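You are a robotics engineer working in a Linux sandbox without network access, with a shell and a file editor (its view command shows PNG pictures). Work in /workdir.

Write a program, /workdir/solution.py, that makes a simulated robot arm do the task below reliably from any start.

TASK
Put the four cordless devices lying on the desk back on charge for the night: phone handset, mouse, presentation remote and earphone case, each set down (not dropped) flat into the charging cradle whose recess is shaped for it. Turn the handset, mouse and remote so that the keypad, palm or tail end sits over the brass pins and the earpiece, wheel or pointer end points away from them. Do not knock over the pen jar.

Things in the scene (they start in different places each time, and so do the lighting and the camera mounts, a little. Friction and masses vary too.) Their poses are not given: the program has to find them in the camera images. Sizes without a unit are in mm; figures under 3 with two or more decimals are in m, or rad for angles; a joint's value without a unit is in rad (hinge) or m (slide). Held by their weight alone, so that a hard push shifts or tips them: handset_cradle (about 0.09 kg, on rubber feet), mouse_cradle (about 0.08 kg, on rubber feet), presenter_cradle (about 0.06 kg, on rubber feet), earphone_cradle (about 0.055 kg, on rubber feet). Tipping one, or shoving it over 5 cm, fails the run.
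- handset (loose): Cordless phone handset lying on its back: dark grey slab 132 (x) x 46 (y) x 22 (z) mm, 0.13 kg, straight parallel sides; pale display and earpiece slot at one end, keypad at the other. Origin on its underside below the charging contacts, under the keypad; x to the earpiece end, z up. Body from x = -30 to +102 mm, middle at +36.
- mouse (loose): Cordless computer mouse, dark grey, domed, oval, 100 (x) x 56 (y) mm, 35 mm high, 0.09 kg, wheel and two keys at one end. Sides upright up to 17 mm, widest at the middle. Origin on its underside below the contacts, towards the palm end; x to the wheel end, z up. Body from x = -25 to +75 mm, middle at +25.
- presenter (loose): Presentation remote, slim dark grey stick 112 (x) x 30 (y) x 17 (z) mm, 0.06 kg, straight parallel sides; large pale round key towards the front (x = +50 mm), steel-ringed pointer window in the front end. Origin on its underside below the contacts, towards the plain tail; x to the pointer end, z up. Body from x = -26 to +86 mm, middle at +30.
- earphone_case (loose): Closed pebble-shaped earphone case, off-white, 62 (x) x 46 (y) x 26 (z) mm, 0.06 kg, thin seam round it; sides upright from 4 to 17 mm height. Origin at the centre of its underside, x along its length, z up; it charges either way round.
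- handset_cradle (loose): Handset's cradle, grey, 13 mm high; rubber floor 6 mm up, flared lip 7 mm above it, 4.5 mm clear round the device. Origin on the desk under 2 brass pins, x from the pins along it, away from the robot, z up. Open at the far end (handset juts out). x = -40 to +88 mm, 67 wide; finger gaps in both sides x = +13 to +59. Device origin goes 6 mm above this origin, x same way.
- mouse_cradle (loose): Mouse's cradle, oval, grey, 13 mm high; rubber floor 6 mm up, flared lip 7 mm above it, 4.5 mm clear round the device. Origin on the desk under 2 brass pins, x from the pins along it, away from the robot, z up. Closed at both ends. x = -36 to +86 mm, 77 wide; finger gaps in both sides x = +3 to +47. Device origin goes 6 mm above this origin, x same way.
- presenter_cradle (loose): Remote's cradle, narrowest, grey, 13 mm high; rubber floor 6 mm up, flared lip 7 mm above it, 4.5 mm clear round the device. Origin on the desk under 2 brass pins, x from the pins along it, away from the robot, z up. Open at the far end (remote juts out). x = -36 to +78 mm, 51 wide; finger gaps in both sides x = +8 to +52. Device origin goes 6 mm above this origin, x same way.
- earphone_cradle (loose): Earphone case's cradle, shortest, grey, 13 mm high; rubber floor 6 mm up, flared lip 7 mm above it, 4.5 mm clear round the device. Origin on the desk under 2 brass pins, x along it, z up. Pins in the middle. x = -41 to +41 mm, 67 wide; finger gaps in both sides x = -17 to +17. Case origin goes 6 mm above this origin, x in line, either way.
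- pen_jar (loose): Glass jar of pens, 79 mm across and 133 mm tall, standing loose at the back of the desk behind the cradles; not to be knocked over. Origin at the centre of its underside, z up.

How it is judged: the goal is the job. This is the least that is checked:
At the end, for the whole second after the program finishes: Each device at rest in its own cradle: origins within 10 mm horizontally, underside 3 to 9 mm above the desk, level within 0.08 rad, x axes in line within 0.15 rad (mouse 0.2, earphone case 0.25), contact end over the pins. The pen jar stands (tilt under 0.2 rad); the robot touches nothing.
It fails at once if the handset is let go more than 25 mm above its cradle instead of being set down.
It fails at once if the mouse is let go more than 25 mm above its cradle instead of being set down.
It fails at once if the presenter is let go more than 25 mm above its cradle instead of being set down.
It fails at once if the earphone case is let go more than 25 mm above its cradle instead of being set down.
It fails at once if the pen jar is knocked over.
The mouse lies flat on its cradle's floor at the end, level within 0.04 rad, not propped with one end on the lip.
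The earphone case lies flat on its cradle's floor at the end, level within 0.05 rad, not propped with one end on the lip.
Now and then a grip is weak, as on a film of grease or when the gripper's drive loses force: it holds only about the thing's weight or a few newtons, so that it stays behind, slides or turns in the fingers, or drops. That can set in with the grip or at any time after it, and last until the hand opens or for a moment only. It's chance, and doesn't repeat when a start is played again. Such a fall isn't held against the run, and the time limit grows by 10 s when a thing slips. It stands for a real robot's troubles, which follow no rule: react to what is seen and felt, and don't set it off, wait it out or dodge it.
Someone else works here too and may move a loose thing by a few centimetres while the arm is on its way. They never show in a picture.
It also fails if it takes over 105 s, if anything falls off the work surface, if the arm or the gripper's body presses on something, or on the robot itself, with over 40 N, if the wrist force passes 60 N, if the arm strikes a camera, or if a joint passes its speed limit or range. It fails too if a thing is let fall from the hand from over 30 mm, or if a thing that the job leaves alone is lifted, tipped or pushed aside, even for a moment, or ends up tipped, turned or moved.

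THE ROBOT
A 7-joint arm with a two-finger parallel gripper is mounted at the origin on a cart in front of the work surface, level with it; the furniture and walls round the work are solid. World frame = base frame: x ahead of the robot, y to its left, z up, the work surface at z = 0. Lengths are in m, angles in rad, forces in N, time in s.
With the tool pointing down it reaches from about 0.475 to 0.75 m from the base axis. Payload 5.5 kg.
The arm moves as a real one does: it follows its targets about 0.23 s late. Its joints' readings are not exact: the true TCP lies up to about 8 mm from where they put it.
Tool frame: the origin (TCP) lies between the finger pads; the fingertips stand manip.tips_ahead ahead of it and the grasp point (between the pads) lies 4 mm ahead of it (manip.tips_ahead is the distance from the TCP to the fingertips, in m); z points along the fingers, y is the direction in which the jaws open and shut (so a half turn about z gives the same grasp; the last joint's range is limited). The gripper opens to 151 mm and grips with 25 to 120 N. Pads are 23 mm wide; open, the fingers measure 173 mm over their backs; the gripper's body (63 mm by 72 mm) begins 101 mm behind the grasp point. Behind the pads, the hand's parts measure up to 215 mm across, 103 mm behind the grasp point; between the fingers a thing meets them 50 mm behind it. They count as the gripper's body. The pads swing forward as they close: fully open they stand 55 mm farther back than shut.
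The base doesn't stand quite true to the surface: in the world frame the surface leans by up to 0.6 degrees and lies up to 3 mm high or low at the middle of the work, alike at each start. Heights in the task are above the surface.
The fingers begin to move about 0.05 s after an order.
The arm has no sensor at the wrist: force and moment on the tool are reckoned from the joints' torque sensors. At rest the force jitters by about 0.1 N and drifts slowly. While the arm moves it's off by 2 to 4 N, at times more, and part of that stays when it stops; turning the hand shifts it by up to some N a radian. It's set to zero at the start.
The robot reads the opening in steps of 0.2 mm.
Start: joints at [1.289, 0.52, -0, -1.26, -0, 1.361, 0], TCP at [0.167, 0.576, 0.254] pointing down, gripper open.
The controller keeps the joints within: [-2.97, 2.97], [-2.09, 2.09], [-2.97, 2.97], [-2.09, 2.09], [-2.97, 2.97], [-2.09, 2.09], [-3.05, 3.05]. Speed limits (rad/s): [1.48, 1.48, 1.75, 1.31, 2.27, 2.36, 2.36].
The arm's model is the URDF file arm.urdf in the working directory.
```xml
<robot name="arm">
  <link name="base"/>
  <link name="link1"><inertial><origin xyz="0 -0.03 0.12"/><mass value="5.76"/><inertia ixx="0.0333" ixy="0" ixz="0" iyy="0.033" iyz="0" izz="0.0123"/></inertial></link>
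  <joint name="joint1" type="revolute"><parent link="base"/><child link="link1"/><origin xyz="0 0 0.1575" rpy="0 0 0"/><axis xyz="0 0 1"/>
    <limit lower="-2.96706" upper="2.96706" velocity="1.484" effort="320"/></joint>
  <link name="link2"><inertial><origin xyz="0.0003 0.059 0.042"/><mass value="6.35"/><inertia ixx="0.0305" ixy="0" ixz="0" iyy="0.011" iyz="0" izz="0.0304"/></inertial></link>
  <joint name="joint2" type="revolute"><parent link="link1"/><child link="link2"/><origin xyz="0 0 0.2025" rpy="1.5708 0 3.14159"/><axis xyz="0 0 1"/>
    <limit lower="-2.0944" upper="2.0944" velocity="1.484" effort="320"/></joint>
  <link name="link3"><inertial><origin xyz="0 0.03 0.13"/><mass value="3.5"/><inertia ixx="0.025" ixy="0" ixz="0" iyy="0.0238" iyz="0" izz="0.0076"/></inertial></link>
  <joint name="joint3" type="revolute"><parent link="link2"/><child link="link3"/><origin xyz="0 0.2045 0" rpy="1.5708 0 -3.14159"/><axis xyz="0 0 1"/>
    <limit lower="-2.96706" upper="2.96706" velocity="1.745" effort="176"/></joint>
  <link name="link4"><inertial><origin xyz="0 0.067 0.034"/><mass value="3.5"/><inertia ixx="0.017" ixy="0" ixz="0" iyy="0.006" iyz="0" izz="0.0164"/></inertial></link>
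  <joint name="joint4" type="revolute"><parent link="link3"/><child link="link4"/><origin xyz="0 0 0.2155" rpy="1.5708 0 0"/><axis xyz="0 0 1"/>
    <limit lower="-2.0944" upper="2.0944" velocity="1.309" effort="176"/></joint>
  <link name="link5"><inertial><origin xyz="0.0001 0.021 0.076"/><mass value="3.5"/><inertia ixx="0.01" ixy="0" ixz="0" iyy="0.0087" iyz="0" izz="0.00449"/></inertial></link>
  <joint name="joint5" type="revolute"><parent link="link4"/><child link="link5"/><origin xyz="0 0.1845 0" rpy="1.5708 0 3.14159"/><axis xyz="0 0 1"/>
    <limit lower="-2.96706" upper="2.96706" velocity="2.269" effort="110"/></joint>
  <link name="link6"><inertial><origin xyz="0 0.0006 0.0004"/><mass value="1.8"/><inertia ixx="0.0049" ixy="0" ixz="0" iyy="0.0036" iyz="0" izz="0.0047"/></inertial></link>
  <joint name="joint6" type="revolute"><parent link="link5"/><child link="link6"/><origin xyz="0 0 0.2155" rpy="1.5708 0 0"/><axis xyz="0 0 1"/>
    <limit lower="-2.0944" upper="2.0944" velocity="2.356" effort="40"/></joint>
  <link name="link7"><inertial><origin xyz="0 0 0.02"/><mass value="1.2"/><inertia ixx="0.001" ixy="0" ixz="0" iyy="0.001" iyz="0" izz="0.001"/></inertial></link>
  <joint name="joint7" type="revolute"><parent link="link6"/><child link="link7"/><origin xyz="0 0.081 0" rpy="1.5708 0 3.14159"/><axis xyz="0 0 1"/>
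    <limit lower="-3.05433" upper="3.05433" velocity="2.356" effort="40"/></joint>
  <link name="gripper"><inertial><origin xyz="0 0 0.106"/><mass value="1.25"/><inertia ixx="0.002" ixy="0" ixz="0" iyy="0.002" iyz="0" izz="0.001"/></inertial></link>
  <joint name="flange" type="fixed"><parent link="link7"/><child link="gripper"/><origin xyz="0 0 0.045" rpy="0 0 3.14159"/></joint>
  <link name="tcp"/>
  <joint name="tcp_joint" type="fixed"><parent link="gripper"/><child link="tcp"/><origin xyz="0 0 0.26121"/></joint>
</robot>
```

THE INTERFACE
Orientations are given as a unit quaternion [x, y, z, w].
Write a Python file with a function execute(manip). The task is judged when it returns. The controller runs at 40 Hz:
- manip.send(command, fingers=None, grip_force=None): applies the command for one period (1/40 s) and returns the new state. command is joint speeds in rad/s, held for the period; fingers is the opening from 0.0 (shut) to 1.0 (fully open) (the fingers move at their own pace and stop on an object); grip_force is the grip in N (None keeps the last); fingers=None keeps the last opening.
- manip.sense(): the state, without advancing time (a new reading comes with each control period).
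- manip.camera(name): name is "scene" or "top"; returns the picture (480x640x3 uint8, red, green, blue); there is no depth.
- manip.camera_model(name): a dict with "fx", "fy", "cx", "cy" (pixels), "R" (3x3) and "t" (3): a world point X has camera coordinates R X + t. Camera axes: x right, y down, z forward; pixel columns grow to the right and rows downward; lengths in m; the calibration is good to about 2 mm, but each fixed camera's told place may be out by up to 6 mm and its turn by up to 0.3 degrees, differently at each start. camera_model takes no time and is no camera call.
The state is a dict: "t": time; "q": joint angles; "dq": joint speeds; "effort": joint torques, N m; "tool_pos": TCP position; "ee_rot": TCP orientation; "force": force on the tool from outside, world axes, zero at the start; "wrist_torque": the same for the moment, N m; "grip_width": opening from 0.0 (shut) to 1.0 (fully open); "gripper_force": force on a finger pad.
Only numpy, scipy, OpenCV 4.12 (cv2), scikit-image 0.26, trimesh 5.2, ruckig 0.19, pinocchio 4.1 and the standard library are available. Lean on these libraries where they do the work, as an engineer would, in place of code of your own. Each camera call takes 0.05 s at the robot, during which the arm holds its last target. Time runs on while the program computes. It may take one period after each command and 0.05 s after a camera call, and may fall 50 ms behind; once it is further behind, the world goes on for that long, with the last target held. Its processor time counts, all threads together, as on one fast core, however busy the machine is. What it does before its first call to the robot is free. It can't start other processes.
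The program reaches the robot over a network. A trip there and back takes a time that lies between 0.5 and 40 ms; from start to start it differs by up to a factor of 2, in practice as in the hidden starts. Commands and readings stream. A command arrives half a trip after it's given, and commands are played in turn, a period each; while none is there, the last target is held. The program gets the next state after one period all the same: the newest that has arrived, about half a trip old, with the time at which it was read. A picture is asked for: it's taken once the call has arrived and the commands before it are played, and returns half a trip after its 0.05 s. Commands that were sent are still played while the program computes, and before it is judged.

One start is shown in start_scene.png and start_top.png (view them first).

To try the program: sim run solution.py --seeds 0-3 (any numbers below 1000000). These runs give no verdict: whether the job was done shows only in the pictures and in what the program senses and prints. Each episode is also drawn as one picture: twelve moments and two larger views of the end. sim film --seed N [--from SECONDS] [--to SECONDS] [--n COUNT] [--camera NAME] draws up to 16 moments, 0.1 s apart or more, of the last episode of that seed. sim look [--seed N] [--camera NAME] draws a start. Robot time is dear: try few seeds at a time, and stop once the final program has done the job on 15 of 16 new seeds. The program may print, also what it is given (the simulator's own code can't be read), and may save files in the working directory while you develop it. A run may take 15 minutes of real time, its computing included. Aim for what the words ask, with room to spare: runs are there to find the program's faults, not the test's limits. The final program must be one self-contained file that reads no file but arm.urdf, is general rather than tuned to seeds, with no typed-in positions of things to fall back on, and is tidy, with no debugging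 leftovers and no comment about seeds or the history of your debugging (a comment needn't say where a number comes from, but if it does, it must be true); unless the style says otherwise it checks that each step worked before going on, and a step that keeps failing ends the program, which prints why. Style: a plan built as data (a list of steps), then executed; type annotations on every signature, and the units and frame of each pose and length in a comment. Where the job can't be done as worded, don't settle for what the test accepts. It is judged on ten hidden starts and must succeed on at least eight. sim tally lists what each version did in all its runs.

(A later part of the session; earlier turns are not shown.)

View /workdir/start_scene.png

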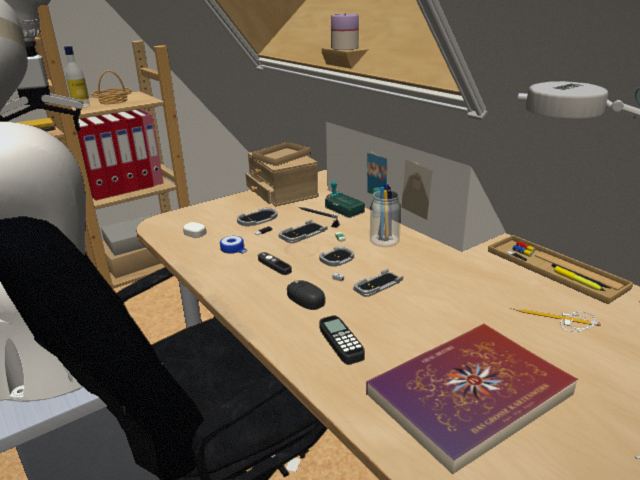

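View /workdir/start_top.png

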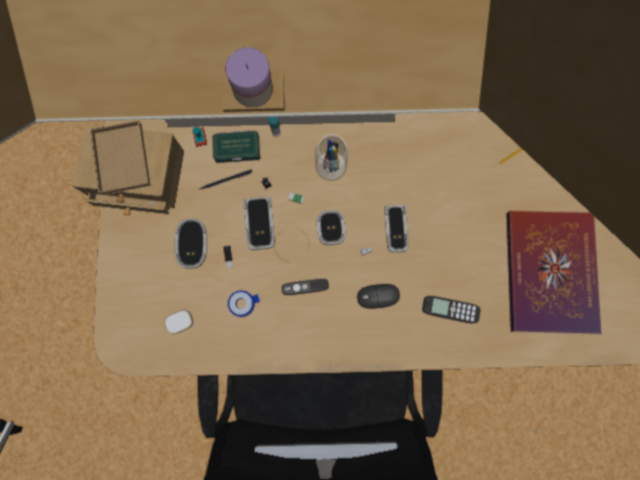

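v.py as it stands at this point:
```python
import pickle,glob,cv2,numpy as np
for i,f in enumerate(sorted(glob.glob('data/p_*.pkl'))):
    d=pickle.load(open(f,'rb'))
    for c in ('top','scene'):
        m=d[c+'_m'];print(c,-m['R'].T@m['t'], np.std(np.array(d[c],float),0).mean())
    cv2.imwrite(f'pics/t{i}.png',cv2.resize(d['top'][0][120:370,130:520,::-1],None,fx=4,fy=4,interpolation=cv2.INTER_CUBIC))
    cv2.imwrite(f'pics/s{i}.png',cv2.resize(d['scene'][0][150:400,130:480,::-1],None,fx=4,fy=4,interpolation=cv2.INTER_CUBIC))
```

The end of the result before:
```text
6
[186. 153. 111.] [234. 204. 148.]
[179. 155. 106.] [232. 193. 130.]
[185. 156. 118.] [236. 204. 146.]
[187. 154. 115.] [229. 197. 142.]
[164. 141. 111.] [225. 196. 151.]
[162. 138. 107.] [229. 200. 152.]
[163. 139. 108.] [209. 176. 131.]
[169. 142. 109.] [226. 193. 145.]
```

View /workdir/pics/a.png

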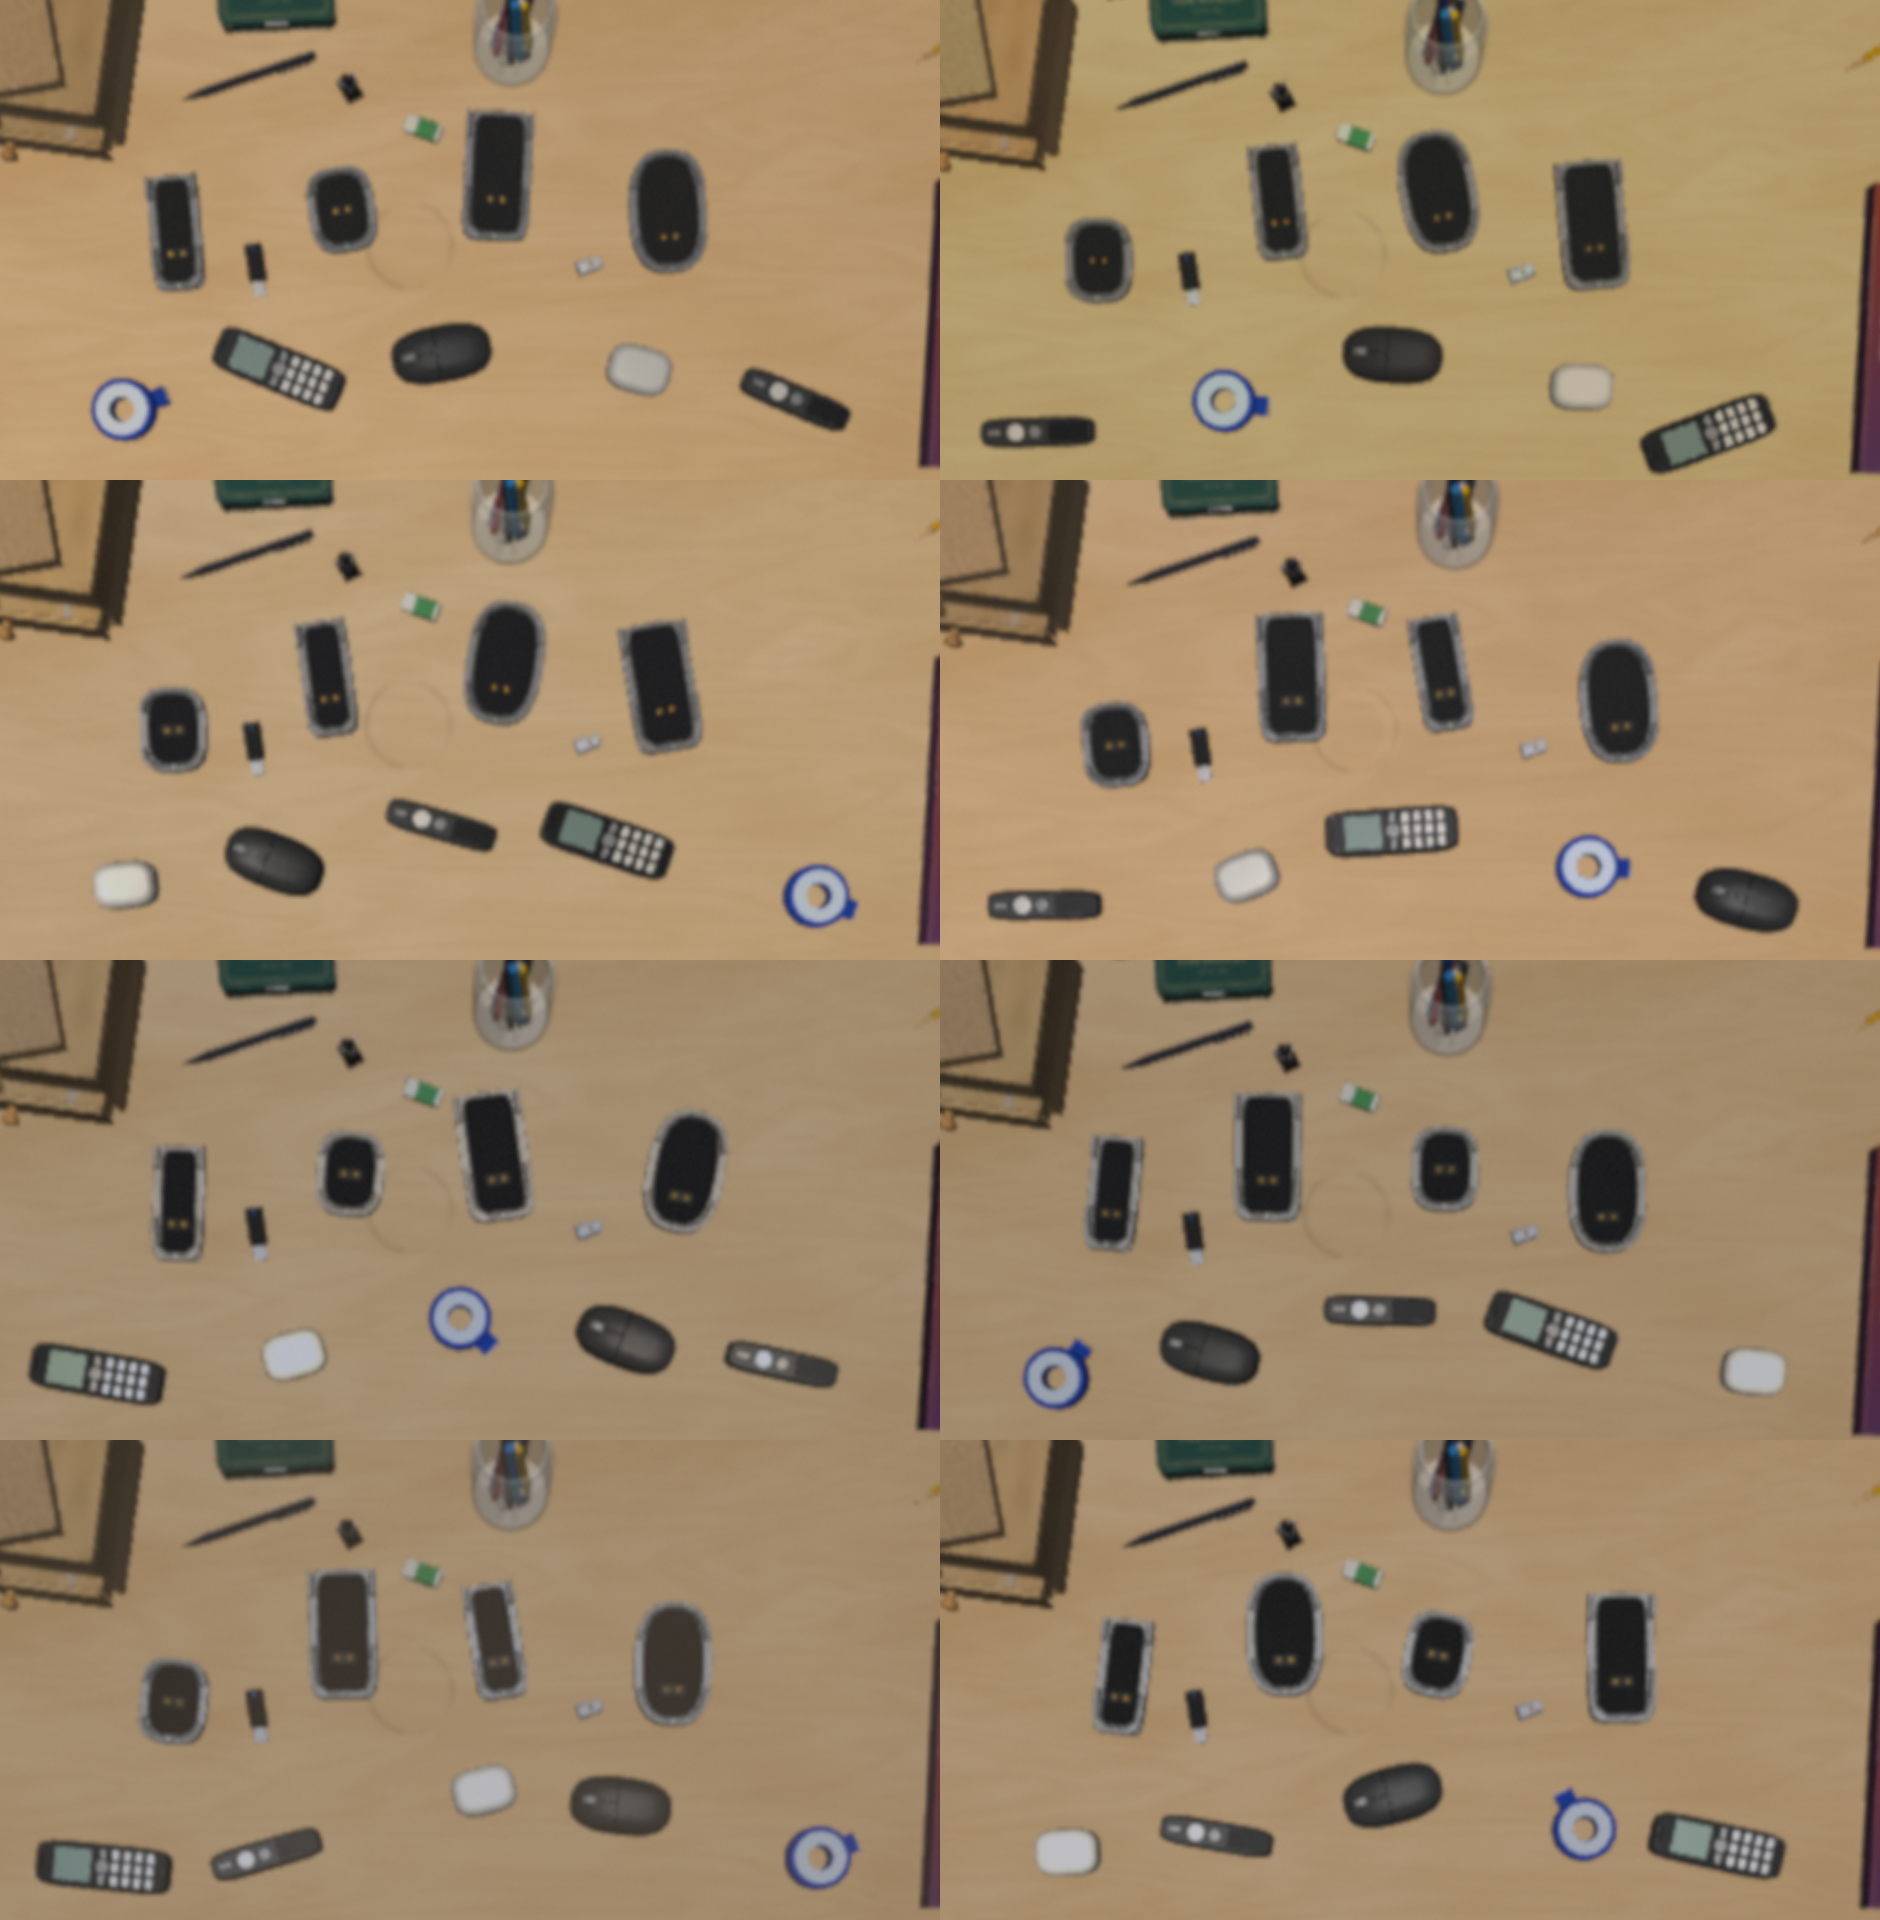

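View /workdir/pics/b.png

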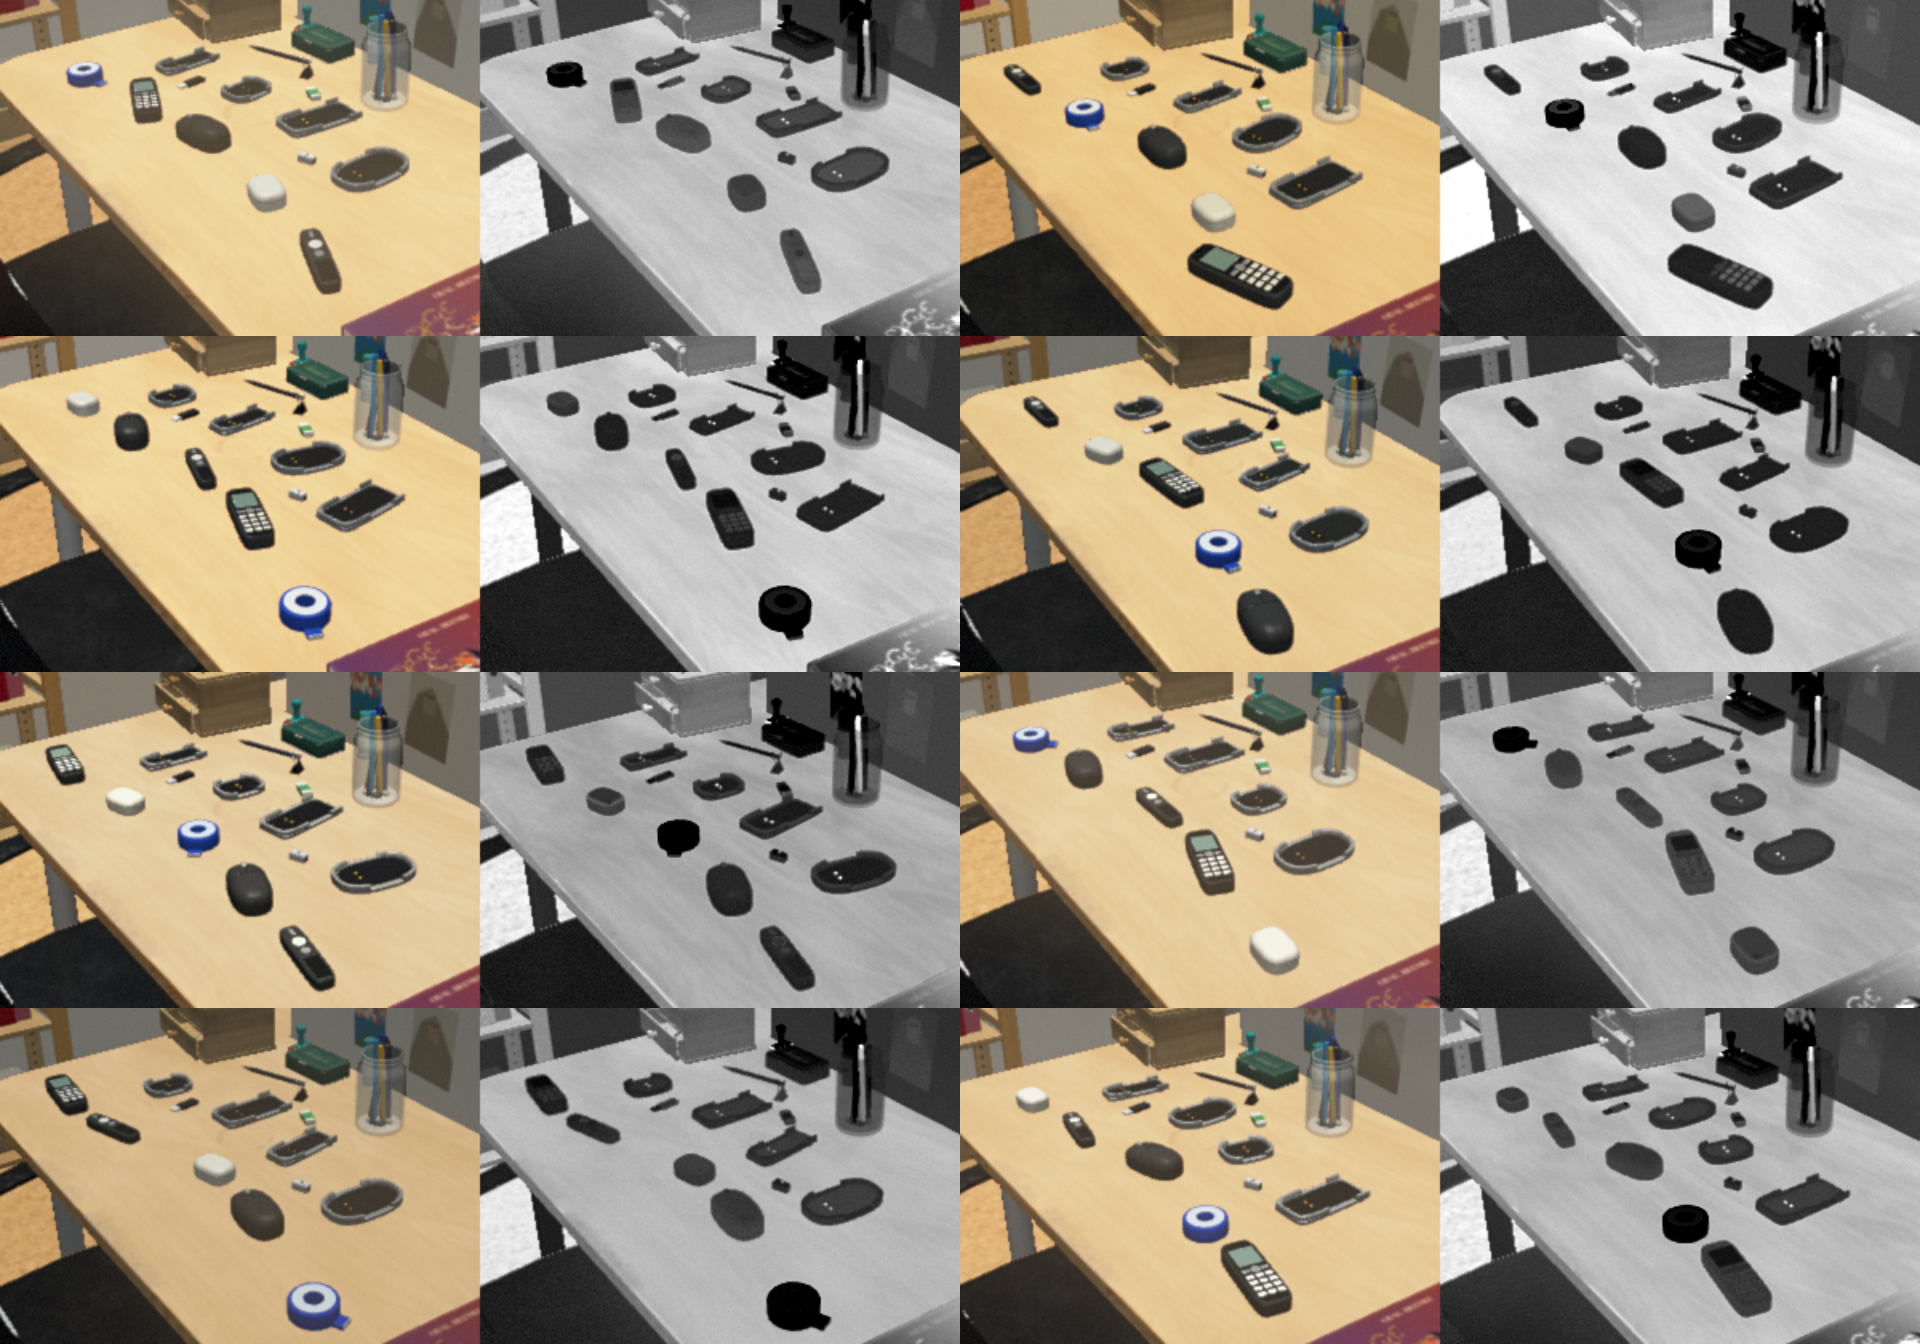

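```bash
cd /workdir; cat > vision.py <<'E'
from __future__ import annotations

from dataclasses import dataclass, field
from typing import Any, Callable, Sequence

import cv2
import numpy as np
import pinocchio as pin
from scipy.linalg import block_diag
from scipy.ndimage import gaussian_filter1d, map_coordinates

Array = np.ndarray
Pose = pin.SE3
cv2.setNumThreads(1)

# ------------------------------------------------------------------ shapes

FLOOR = 0.006  # m, cradle floor above the desk
LIP = 0.013  # m, top of the cradle's lip above the desk
RIM = 0.0105  # m, from a seated device's side to the outside of its cradle


@dataclass(frozen=True)
class Kind:
    """A device and its cradle. Lengths in m, in the body frame."""

    name: str
    length: float
    width: float
    height: float
    powers: tuple[float, float]  # outline: |2x/length|^p + |2y/width|^q = 1
    layers: tuple[tuple[float, float, float, float], ...]  # z, x inset, y inset, x shift
    cradle_end: float  # x of the cradle's far end
    gap: float  # half the length of the cradle's finger gaps
    marks: tuple[tuple[float, float, float, float], ...]  # pale patches: x, length, width, paleness


KINDS = (
    Kind("handset", 0.132, 0.046, 0.022, (12, 4),
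         ((0, .002, .002, 0), (.003, 0, 0, 0), (.018, 0, 0, 0), (.022, .003, .003, 0)),
         0.052, 0.023, ((.030, .036, .032, 1.0), (-.027, .054, .034, 0.7))),
    Kind("mouse", 0.100, 0.056, 0.035, (2.6, 2.6),
         ((0, .002, .002, 0), (.003, 0, 0, 0), (.017, 0, 0, 0), (.026, .008, .005, -.002),
          (.032, .022, .013, -.005), (.035, .040, .024, -.008)),
         0.061, 0.022, ((.033, .012, .006, 0.6),)),
    Kind("presenter", 0.112, 0.030, 0.017, (12, 4),
         ((0, .002, .002, 0), (.003, 0, 0, 0), (.013, 0, 0, 0), (.017, .003, .003, 0)),
         0.048, 0.022, ((.020, .016, .016, 1.0),)),
    Kind("earphone case", 0.062, 0.046, 0.026, (3.3, 3.3),
         ((0, .004, .004, 0), (.004, 0, 0, 0), (.017, 0, 0, 0), (.023, .003, .003, 0),
          (.026, .009, .009, 0)),
         0.0415, 0.017, ((0, .062, .046, 1.0),)),
)


def outline(kind: Kind, grow_x: float, grow_y: float, z: float = 0.0, shift: float = 0.0) -> Array:
    """The device's outline, grown and shifted along x, at height z (n x 3, m, body frame)."""
    angle = np.linspace(0, 2 * np.pi, 48, endpoint=False) + np.pi / 48
    x, y = (np.sign(c) * np.abs(c) ** (2 / p)
            for c, p in zip((np.cos(angle), np.sin(angle)), kind.powers))
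    return np.c_[x * (kind.length / 2 + grow_x) + shift, y * (kind.width / 2 + grow_y),
                 np.full(len(x), z)]


def device_parts(kind: Kind) -> list[Array]:
    """The device as one convex cloud of points (m, body frame)."""
    return [np.vstack([outline(kind, -dx, -dy, z, shift) for z, dx, dy, shift in kind.layers])]


def cradle_outline(kind: Kind, grow: float, start: float, end: float) -> Array:
    """The grown outline, cut to start <= x <= end (n x 2, m, body frame)."""
    box = np.float32([[start, -1], [end, -1], [end, 1], [start, 1]])
    whole = np.float32(outline(kind, grow, grow)[:, :2])
    return cv2.intersectConvexConvex(whole * 1000, box * 1000)[1].reshape(-1, 2) / 1000


def prism(base: Array, low: float, high: float) -> Array:
    """Corners of an upright prism between two heights (m, the frame of its base)."""
    return np.vstack([np.c_[base, np.full(len(base), z)] for z in (low, high)])


def cradle_parts(kind: Kind) -> list[Array]:
    """The cradle as convex parts: its slab and its lip each side of the gaps (m, body frame)."""
    slab = cradle_outline(kind, RIM, -1, kind.cradle_end)
    near = cradle_outline(kind, RIM, -1, -kind.gap)
    far = cradle_outline(kind, RIM, kind.gap, kind.cradle_end)
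    ends = [far]
    if kind.cradle_end < kind.length / 2:
        sides = far[far[:, 1] > 0], far[far[:, 1] < 0]
        ends = [np.vstack([s, s - [0, np.sign(s[0, 1]) * 0.004]]) for s in sides]
    return [prism(slab, 0.001, FLOOR)] + [prism(part, FLOOR, LIP) for part in (near, *ends)]


def planar(x: float, y: float, z: float, yaw: float) -> Pose:
    """A level pose (m, rad, desk frame)."""
    return Pose(pin.rpy.rpyToMatrix(0, 0, yaw), np.array([x, y, z], float))


def yaw_of(pose: Pose) -> float:
    """Heading of a pose's x axis (rad, the pose's parent frame)."""
    return float(np.arctan2(pose.rotation[1, 0], pose.rotation[0, 0]))


def nudge(step: Array) -> Pose:
    """A small motion as a pose: shift (m) and rotation vector (rad), in the frame it acts in."""
    return Pose(pin.exp3(step[3:]), step[:3].copy())


def place(pose: Pose, points: Array) -> Array:
    """Points (n x 3, m) carried from a pose's own frame to its parent frame."""
    return points @ pose.rotation.T + pose.translation


# ------------------------------------------------------------------ vision

AREA = ((0.34, 0.80), (-0.50, 0.54))  # m, desk frame: the x and y ranges that are searched
CELL = 0.0025  # m, side of a cell of the desk map
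MAP_HEIGHT = 0.013  # m above the desk, the plane that the desk map shows true
EDGE_NOISE = 0.6  # pixels


@dataclass
class Camera:
    matrix: Array  # 3 x 3 intrinsics, pixels
    pose: Pose  # m, the desk frame in the camera frame

    def project(self, points: Array) -> Array:
        """Pixels (n x 2) of points (n x 3, m, desk frame)."""
        rays = place(self.pose, points) @ self.matrix.T
        return rays[:, :2] / rays[:, 2:]

    def slopes(self, points: Array, normals: Array) -> Array:
        """Image motion along each normal per motion of its point (pixels/m, desk frame)."""
        rays = place(self.pose, points) @ self.matrix.T
        along = np.sum(normals * rays[:, :2], axis=1) / rays[:, 2]
        return np.c_[normals, -along] / rays[:, 2:] @ self.matrix @ self.pose.rotation


class View:
    """One picture. `wood` is near 1 on the tinted desk and near 0 on grey, black or white."""

    def __init__(self, camera: Camera, picture: Array) -> None:
        self.camera = camera
        grid = np.mgrid[0.42:0.74:0.02, -0.36:0.40:0.02, 0:1].reshape(3, -1).T
        u, v = np.clip(camera.project(grid), 0, [639, 479]).astype(int).T
        tint = picture[..., 0].astype(np.float32) - picture[..., 2]
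        grey = cv2.cvtColor(picture, cv2.COLOR_RGB2GRAY).astype(np.float32)
        self.wood = np.clip(tint / np.percentile(tint[v, u], 60), -0.2, 1.4)
        self.light = grey / np.percentile(grey[v, u], 60)

    def sample(self, image: Array, points: Array) -> Array:
        """An image's values at points (n x 3, m, desk frame)."""
        return map_coordinates(image, self.camera.project(points).T[::-1], order=1, mode="nearest")


@dataclass
class Edges:
    """Where a body's predicted silhouette meets the desk in one view."""

    points: Array  # n x 3, m, desk frame
    slopes: Array  # n x 3, pixels/m, desk frame
    gaps: Array  # n, pixels from the predicted edge outwards to the seen one
    absent: int  # silhouette points with bare desk where the body should be

    def rows(self, frame: Pose) -> Array:
        """Change of each predicted edge per nudge of `frame` (n x 6, pixels per m or rad)."""
        arm = self.points - frame.translation
        return np.c_[self.slopes @ frame.rotation, np.cross(arm, self.slopes) @ frame.rotation]

    def weights(self, spread: float) -> Array:
        """Robust weights (1/pixel^2) for gaps of about `spread` pixels."""
        return 1 / (1 + (self.gaps / spread) ** 2) ** 2 / EDGE_NOISE ** 2


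def silhouette(camera: Camera, parts: Sequence[Array],
               screens: Sequence[Array]) -> tuple[Array, Array]:
    """Rim points (m, desk frame) and image normals of convex parts, where no screen overlaps."""
    hulls = []
    for cloud in (*parts, *screens):
        pixels = camera.project(cloud)
        order = cv2.convexHull(np.float32(pixels), returnPoints=False).ravel()
        order = np.r_[order, order[0]]
        sides = np.diff(pixels[order], axis=0)
        lengths = np.linalg.norm(sides, axis=1) + 1e-9
        hulls.append((cloud[order], pixels[order], lengths,
                      sides[:, ::-1] * [1, -1] / lengths[:, None]))
    points, normals = [], []
    for i, (corners, _, lengths, outward) in enumerate(hulls[:len(parts)]):
        run = np.r_[0, np.cumsum(lengths)]
        stops = np.arange(0.75, run[-1], 1.5)
        rim = np.stack([np.interp(stops, run, c) for c in corners.T], axis=1)
        normal = outward[np.searchsorted(run, stops) - 1]
        outside = camera.project(rim) + normal
        keep = np.ones(len(rim), bool)
        for j, (_, pixels, _, faces) in enumerate(hulls):
            if j != i:
                distance = (outside @ faces.T - np.sum(pixels[:-1] * faces, axis=1)).max(axis=1)
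                keep &= distance > (0.3 if j < len(parts) else 1.5)
        points.append(rim[keep])
        normals.append(normal[keep])
    return np.vstack(points), np.vstack(normals)


def find_edges(view: View, parts: Sequence[Array], reach: float,
               screens: Sequence[Array] = ()) -> Edges:
    """Search `reach` pixels each side of the silhouette of parts (m, desk frame) for its edge."""
    points, normals = silhouette(view.camera, parts, screens)
    half = 5  # samples from an edge to where its two sides are read
    offsets = np.arange(-2 * reach - half, 2 * reach + half + 0.5) / 2
    lines = view.camera.project(points)[:, None] + offsets[:, None] * normals[:, None]
    profile = map_coordinates(view.wood, [lines[..., 1], lines[..., 0]], order=1, mode="nearest")
    rise = gaussian_filter1d(profile, 1.5, axis=1, order=1)
    score = (rise * np.exp(-0.5 * (offsets / (1.5 * reach)) ** 2))[:, half:-half]
    row, at = np.arange(len(points)), score.argmax(axis=1) + half
    inside, outside = profile[row, at - half], profile[row, at + half]
    before, peak, after = (rise[row, at + k] for k in (-1, 0, 1))
    bend = np.minimum(before - 2 * peak + after, -1e-6)
    shift = 0.5 * (before - after) / bend
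    found = (outside > 0.7) & (inside < 0.55) & (outside - inside > 0.35) & (np.abs(shift) < 1)
    absent = int(np.sum(profile[:, len(offsets) // 2 - 4] > 0.7))
    return Edges(points[found], view.camera.slopes(points[found], normals[found]),
                 (offsets[at] + shift / 2)[found], absent)


@dataclass
class Fit:
    pose: Pose  # m, desk frame
    matched: int  # silhouette points within a pixel of a seen edge
    absent: int  # silhouette points with bare desk where the body should be
    information: Array  # 6 x 6, of a nudge of the pose (m, rad, its own frame)

    @property
    def good(self) -> bool:
        return self.matched >= 14 and self.absent <= 0.15 * self.matched


ON_DESK = np.array([0.02, 0.02, 1e-5, 1e-5, 1e-5, 0.3])  # m, rad: spread of a body lying flat
SCHEDULE = ((7, 5.0), (6, 3.0), (4, 2.0), (3, 1.5), (2, 1.0), (2, 1.0))  # pixels: reach, spread


def fit_body(views: Sequence[View], parts: Sequence[Array], guess: Pose, spread: Array,
             screens: Sequence[Array] = ()) -> Fit:
    """Fit a pose (desk frame) to silhouettes; `spread` is the guess's doubt in its own frame."""
    step = np.zeros(6)
    prior = np.diag(spread ** -2.0)
    for reach, scale in SCHEDULE:
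        pose = guess * nudge(step)
        seen = [find_edges(v, [place(pose, p) for p in parts], reach, screens) for v in views]
        rows = np.vstack([e.rows(pose) for e in seen])
        gaps = np.concatenate([e.gaps for e in seen])
        weighted = rows.T * np.concatenate([e.weights(scale) for e in seen])
        step += np.linalg.solve(weighted @ rows + prior, weighted @ gaps - prior @ step)
    return Fit(guess * nudge(step), int(np.sum(np.abs(gaps) < 1)), sum(e.absent for e in seen),
               weighted @ rows)


def align_cameras(views: Sequence[View], bodies: Sequence[tuple[list[Array], Pose]]) -> None:
    """Correct the cameras' poses so that they agree on bodies lying on the desk (desk frame)."""
    pivot = planar(np.mean(AREA[0]), np.mean(AREA[1]), 0, 0)
    camera_spread = np.array([0.006] * 3 + [0.007] * 3)  # m, rad, about the pivot
    prior = np.diag(np.r_[np.tile(camera_spread, len(views)),
                          np.tile(ON_DESK, len(bodies))] ** -2.0)
    told = [v.camera.pose.copy() for v in views]
    steps = np.zeros((len(views) + len(bodies), 6))
    for reach, scale in ((10, 8.0), (8, 6.0), *SCHEDULE):
        normal, pull = prior.copy(), -prior @ steps.ravel()
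        for j, (parts, guess) in enumerate(bodies, len(views)):
            pose = guess * nudge(steps[j])
            for i, view in enumerate(views):
                edges = find_edges(view, [place(pose, p) for p in parts], reach)
                rows = np.c_[edges.rows(pivot), edges.rows(pose)]
                weighted = rows.T * edges.weights(scale)
                index = np.r_[6 * i:6 * i + 6, 6 * j:6 * j + 6]
                normal[np.ix_(index, index)] += weighted @ rows
                pull[index] += weighted @ edges.gaps
        steps += np.linalg.solve(normal, pull).reshape(-1, 6)
        for view, pose, step in zip(views, told, steps):
            view.camera.pose = pose * pivot * nudge(step) * pivot.inverse()


class DeskMap:
    """The top view laid out on the desk: each cell's share of desk, dark and pale."""

    def __init__(self, view: View) -> None:
        (x0, x1), (y0, y1) = AREA
        self.cells = np.stack(np.meshgrid(np.arange(x0, x1, CELL), np.arange(y0, y1, CELL),
                                          MAP_HEIGHT), axis=-1)[:, :, 0]  # m, desk frame
        wood, light = (view.sample(image, self.cells.reshape(-1, 3)).reshape(self.cells.shape[:2])
                       for image in (view.wood, view.light))
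        desk = np.clip((wood - 0.4) / 0.3, 0, 1)
        pale = np.clip((light - 0.4) / 0.3, 0, 1)
        self.shares = np.float32(np.dstack([desk, (1 - desk) * (1 - pale), (1 - desk) * pale]))

    def search(self, pattern: Array, yaws: Array) -> tuple[Pose, float]:
        """The pose (desk frame) where a pattern of weights scores best, and that score."""
        middle = len(pattern) // 2
        best, best_pose = -np.inf, Pose.Identity()
        for yaw in yaws:
            turn = cv2.getRotationMatrix2D((middle, middle), -np.degrees(yaw), 1)
            turned = cv2.warpAffine(pattern, turn, pattern.shape[:2])
            _, score, _, (column, row) = cv2.minMaxLoc(
                cv2.matchTemplate(self.shares, turned, cv2.TM_CCORR))
            if score > best:
                best = score
                best_pose = planar(*self.cells[row + middle, column + middle, :2], 0, yaw)
        return best_pose, best


def paint(kind: Kind, polygon: Array) -> Array:
    """A polygon (m, body frame) as a mask of map cells centred on the body."""
    middle = int((kind.length / 2 + RIM + 0.012) / CELL)
    mask = np.zeros((2 * middle + 1,) * 2, np.uint8)
    corners = np.round((polygon[:, :2] / CELL + middle) * 16).astype(np.int32)
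    return cv2.fillPoly(mask, [corners], 1, shift=4).astype(np.float32)


def pattern_of(desk: Array, dark: Array, pale: Array) -> Array:
    """Weights that score 1 where each of three masks covers only its own class."""
    masks = [m / max(m.sum(), 1e-6) for m in (desk, dark, pale)]
    return np.float32(np.dstack(masks) / sum(m.any() for m in masks))


def device_pattern(kind: Kind) -> Array:
    body = paint(kind, outline(kind, -0.003, -0.003))
    ring = paint(kind, outline(kind, 0.008, 0.008)) - paint(kind, outline(kind, 0.002, 0.002))
    pale = np.zeros_like(body)
    for x, length, width in kind.marks:
        corners = np.array([[-1, -1], [1, -1], [1, 1], [-1, 1]]) * [length / 2, width / 2]
        pale = np.maximum(pale, body * paint(kind, corners + [x, 0]))
    return pattern_of(ring, body - pale, pale)


def cradle_pattern(kind: Kind) -> Array:
    floor, inner, outer, near, far = (
        paint(kind, cradle_outline(kind, grow, -1, kind.cradle_end + beyond))
        for grow, beyond in ((0.001, -0.003), (0.004, 0), (RIM - 0.001, 0),
                             (RIM + 0.002, 0.003), (RIM + 0.008, 0.009)))
    return pattern_of(far - near, floor, outer - inner)
E
python3 - <<'E'
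s=open('/workdir/vision.py').read()
s=s.replace("((.030, .036, .032, 1.0), (-.027, .054, .034, 0.7))","((.030, .034, .030), (-.027, .050, .030))").replace("((.033, .012, .006, 0.6),)","()").replace("((.020, .016, .016, 1.0),)","((.020, .013, .013),)").replace("((0, .062, .046, 1.0),)","((0, .062, .046),)")
open('/workdir/vision.py','w').write(s)
E
cat > t1.py <<'E'
import pickle,glob,time
from vision import *
def cam(m): return Camera(np.array([[m['fx'],0,m['cx']],[0,m['fy'],m['cy']],[0,0,1]]),Pose(m['R'],m['t']))
out=[]
for f in sorted(glob.glob('data/p_*.pkl')):
    d=pickle.load(open(f,'rb'));t=time.process_time()
    V=[View(cam(d[c+'_m']),d[c][0]) for c in('top','scene')]
    M=DeskMap(V[0]);B=[];sc=[]
    for k in KINDS:
        p,s=M.search(device_pattern(k),np.arange(0,np.pi,np.pi/15));B.append((device_parts(k),p));sc.append(s)
        p,s=M.search(cradle_pattern(k),np.arange(-.6,.61,.15));B.append((cradle_parts(k),p));sc.append(s)
    t1=time.process_time()
    B=[(a,fit_body(V[:1],a,p,ON_DESK).pose) for a,p in B]
    align_cameras(V,B)
    F=[fit_body(V,a,p,ON_DESK) for a,p in B]
    print(np.round(sc,2),t1-t,time.process_time()-t1)
    for (a,p),f in zip(B,F):
        g=[fit_body([v],a,f.pose,ON_DESK) for v in V]
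        print('  ',f.pose.translation[:2].round(3),round(yaw_of(f.pose),2),f.matched,f.absent,((g[0].pose.translation-g[1].pose.translation)*1000).round(1)[:2],round(yaw_of(g[0].pose)-yaw_of(g[1].pose),3))
    out.append((V,[f.pose for f in F]))
pickle.dump(out,open('data/fits.pkl','wb'))
E
OMP_NUM_THREADS=1 python3 t1.py
```

```text
[0.83 0.9  0.98 0.92 0.88 0.86 1.   0.91] 0.820749736 0.17286631899999994
   [0.491 0.205] 1.18 150 0 [0.8 1.6] 0.005
   [ 0.697 -0.015] -0.05 247 0 [-0.2 -0.2] -0.02
   [0.507 0.042] 1.75 134 0 [-1.2 -1.7] -0.015
   [ 0.649 -0.185] 0.06 234 0 [-0.1  0.2] 0.013
   [ 0.46  -0.313] 1.16 149 0 [0.4 0.4] 0.014
   [0.638 0.31 ] 0.09 201 0 [-0.  -0.3] -0.015
   [ 0.491 -0.156] 1.29 104 0 [0.1 0.1] 0.03
   [0.651 0.142] 0.16 181 0 [ 0.4 -0. ] -0.037
[0.85 0.87 0.98 0.91 0.88 0.89 0.99 0.91] 0.8240241810000002 0.16240298699999967
   [ 0.43  -0.289] 1.93 205 0 [0.1 0.3] -0.004
   [ 0.652 -0.171] 0.09 259 0 [ 0.  -0.1] -0.014
   [0.509 0.029] 1.5 132 0 [-1.1 -1.8] 0.005
   [ 0.673 -0.017] 0.18 229 0 [0.1 0.2] 0.012
   [0.432 0.386] 1.58 114 0 [0.3 1.7] 0.023
   [0.672 0.145] 0.11 211 1 [-0.3 -0.1] -0.012
   [ 0.477 -0.161] 1.52 107 0 [0.3 0.1] 0.027
   [0.604 0.324] 0.0 171 0 [-0.1 -0.3] -0.05
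[0.86 0.92 0.95 0.91 0.9  0.91 0.99 0.92] 0.7635512820000003 0.15414267699999984
   [ 0.499 -0.121] 1.24 168 0 [0.5 0.5] 0.013
   [ 0.665 -0.173] 0.17 252 0 [-0.8 -0. ] -0.011
   [0.478 0.213] 1.21 121 0 [-0.7 -2.1] 0.005
   [ 0.677 -0.018] -0.16 231 1 [-0.2 -0. ] 0.003
   [0.515 0.045] 1.28 118 0 [0.6 0.9] 0.023
   [0.671 0.161] 0.14 202 1 [-0.4 -0.3] -0.014
   [0.455 0.362] 1.67 91 0 [0.2 0.5] 0.042
   [0.61  0.315] 0.02 169 0 [0. 0.] 0.017
[0.85 0.93 0.96 0.92 0.87 0.92 1.   0.91] 0.8011877149999997 0.16311969800000004
   [0.509 0.033] 1.63 166 0 [0.4 0.9] 0.01
   [0.676 0.135] 0.04 241 0 [-0.4 -1.2] -0.024
   [ 0.441 -0.32 ] 1.29 153 0 [-0.6 -1. ] 0.019
   [ 0.639 -0.193] 0.09 239 1 [0.3 0.7] 0.014
   [0.436 0.383] 1.56 111 0 [-0.   1.4] 0.015
   [ 0.677 -0.014] 0.17 207 2 [-0.2 -0.3] -0.017
   [0.465 0.179] 1.93 96 0 [-0.1  0.4] 0.031
   [0.597 0.312] 0.09 169 0 [-0.4 -0.8] -0.024
[0.82 0.9  0.89 0.92 0.83 0.91 0.99 0.93] 0.8056742899999998 0.1606609849999998
   [0.445 0.387] 1.39 147 0 [0.6 0.9] 0.014
   [ 0.676 -0.009] 0.15 241 0 [-0.3 -0.6] -0.025
   [ 0.481 -0.143] 1.2 137 0 [-0.9 -1.4] 0.018
   [ 0.648 -0.203] -0.18 234 1 [-0.1  0.5] 0.002
   [ 0.456 -0.3  ] 1.35 148 0 [0.5 0.8] 0.016
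   [0.626 0.306] -0.02 205 0 [-0.2 -0.6] -0.017
   [0.464 0.189] 1.84 96 0 [-0.1  0.4] 0.03
   [0.646 0.134] -0.07 181 0 [ 0.1 -0.2] 0.042
[0.86 0.92 0.94 0.97 0.86 0.9  1.   0.94] 0.8058156069999995 0.1601294649999998
   [ 0.491 -0.13 ] 1.22 173 0 [0.4 0.4] 0.014
   [0.677 0.154] -0.0 246 1 [-0.1 -0.7] -0.023
   [0.468 0.212] 1.31 125 0 [-0.7 -1.2] 0.007
   [ 0.63  -0.186] 0.01 243 1 [-0.3  0.2] 0.011
   [0.51  0.041] 1.54 130 0 [0.5 1.3] 0.005
   [0.637 0.309] -0.09 190 0 [0.3 0. ] -0.023
   [ 0.45  -0.333] 1.45 117 0 [-0.2 -0.5] 0.027
   [ 0.652 -0.024] -0.01 188 0 [-0.2 -0.2] -0.012
[0.86 0.92 0.84 0.95 0.82 0.9  1.   0.94] 0.7935279560000001 0.16192703699999988
   [0.434 0.38 ] 1.46 147 0 [-0.3  0.7] 0.013
   [0.678 0.141] 0.02 240 1 [ 0.1 -0.7] -0.016
   [ 0.494 -0.136] 1.44 139 0 [-0.8 -1.6] -0.004
   [ 0.635 -0.189] -0.02 242 1 [0.3 0.5] 0.006
   [0.446 0.217] 1.84 127 0 [-0.1  1.1] 0.016
   [ 0.667 -0.011] 0.16 206 2 [ 0.1 -0.2] -0.019
   [ 0.509 -0.   ] 1.8 101 0 [0.3 0.3] 0.019
   [0.599 0.31 ] -0.1 170 0 [-0.1 -0.5] 0.005
[0.81 0.94 0.91 0.97 0.85 0.91 1.   0.93] 0.7843732540000001 0.16235782799999932
   [ 0.454 -0.294] 1.35 190 0 [ 0.3 -0.1] 0.01
   [ 0.655 -0.199] 0.01 265 1 [-0.2 -0.1] -0.018
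   [0.506 0.031] 1.83 136 0 [-1.3 -1.6] -0.022
   [0.667 0.138] 0.0 230 0 [-0.1  0.2] -0.012
   [0.466 0.207] 1.38 114 0 [0.8 2. ] 0.01
   [0.635 0.299] -0.12 211 1 [-0.4 -0.6] -0.022
   [0.451 0.356] 1.61 93 0 [0.7 0.5] 0.024
   [ 0.647 -0.015] -0.2 188 0 [0.1 0.3] 0.001
```

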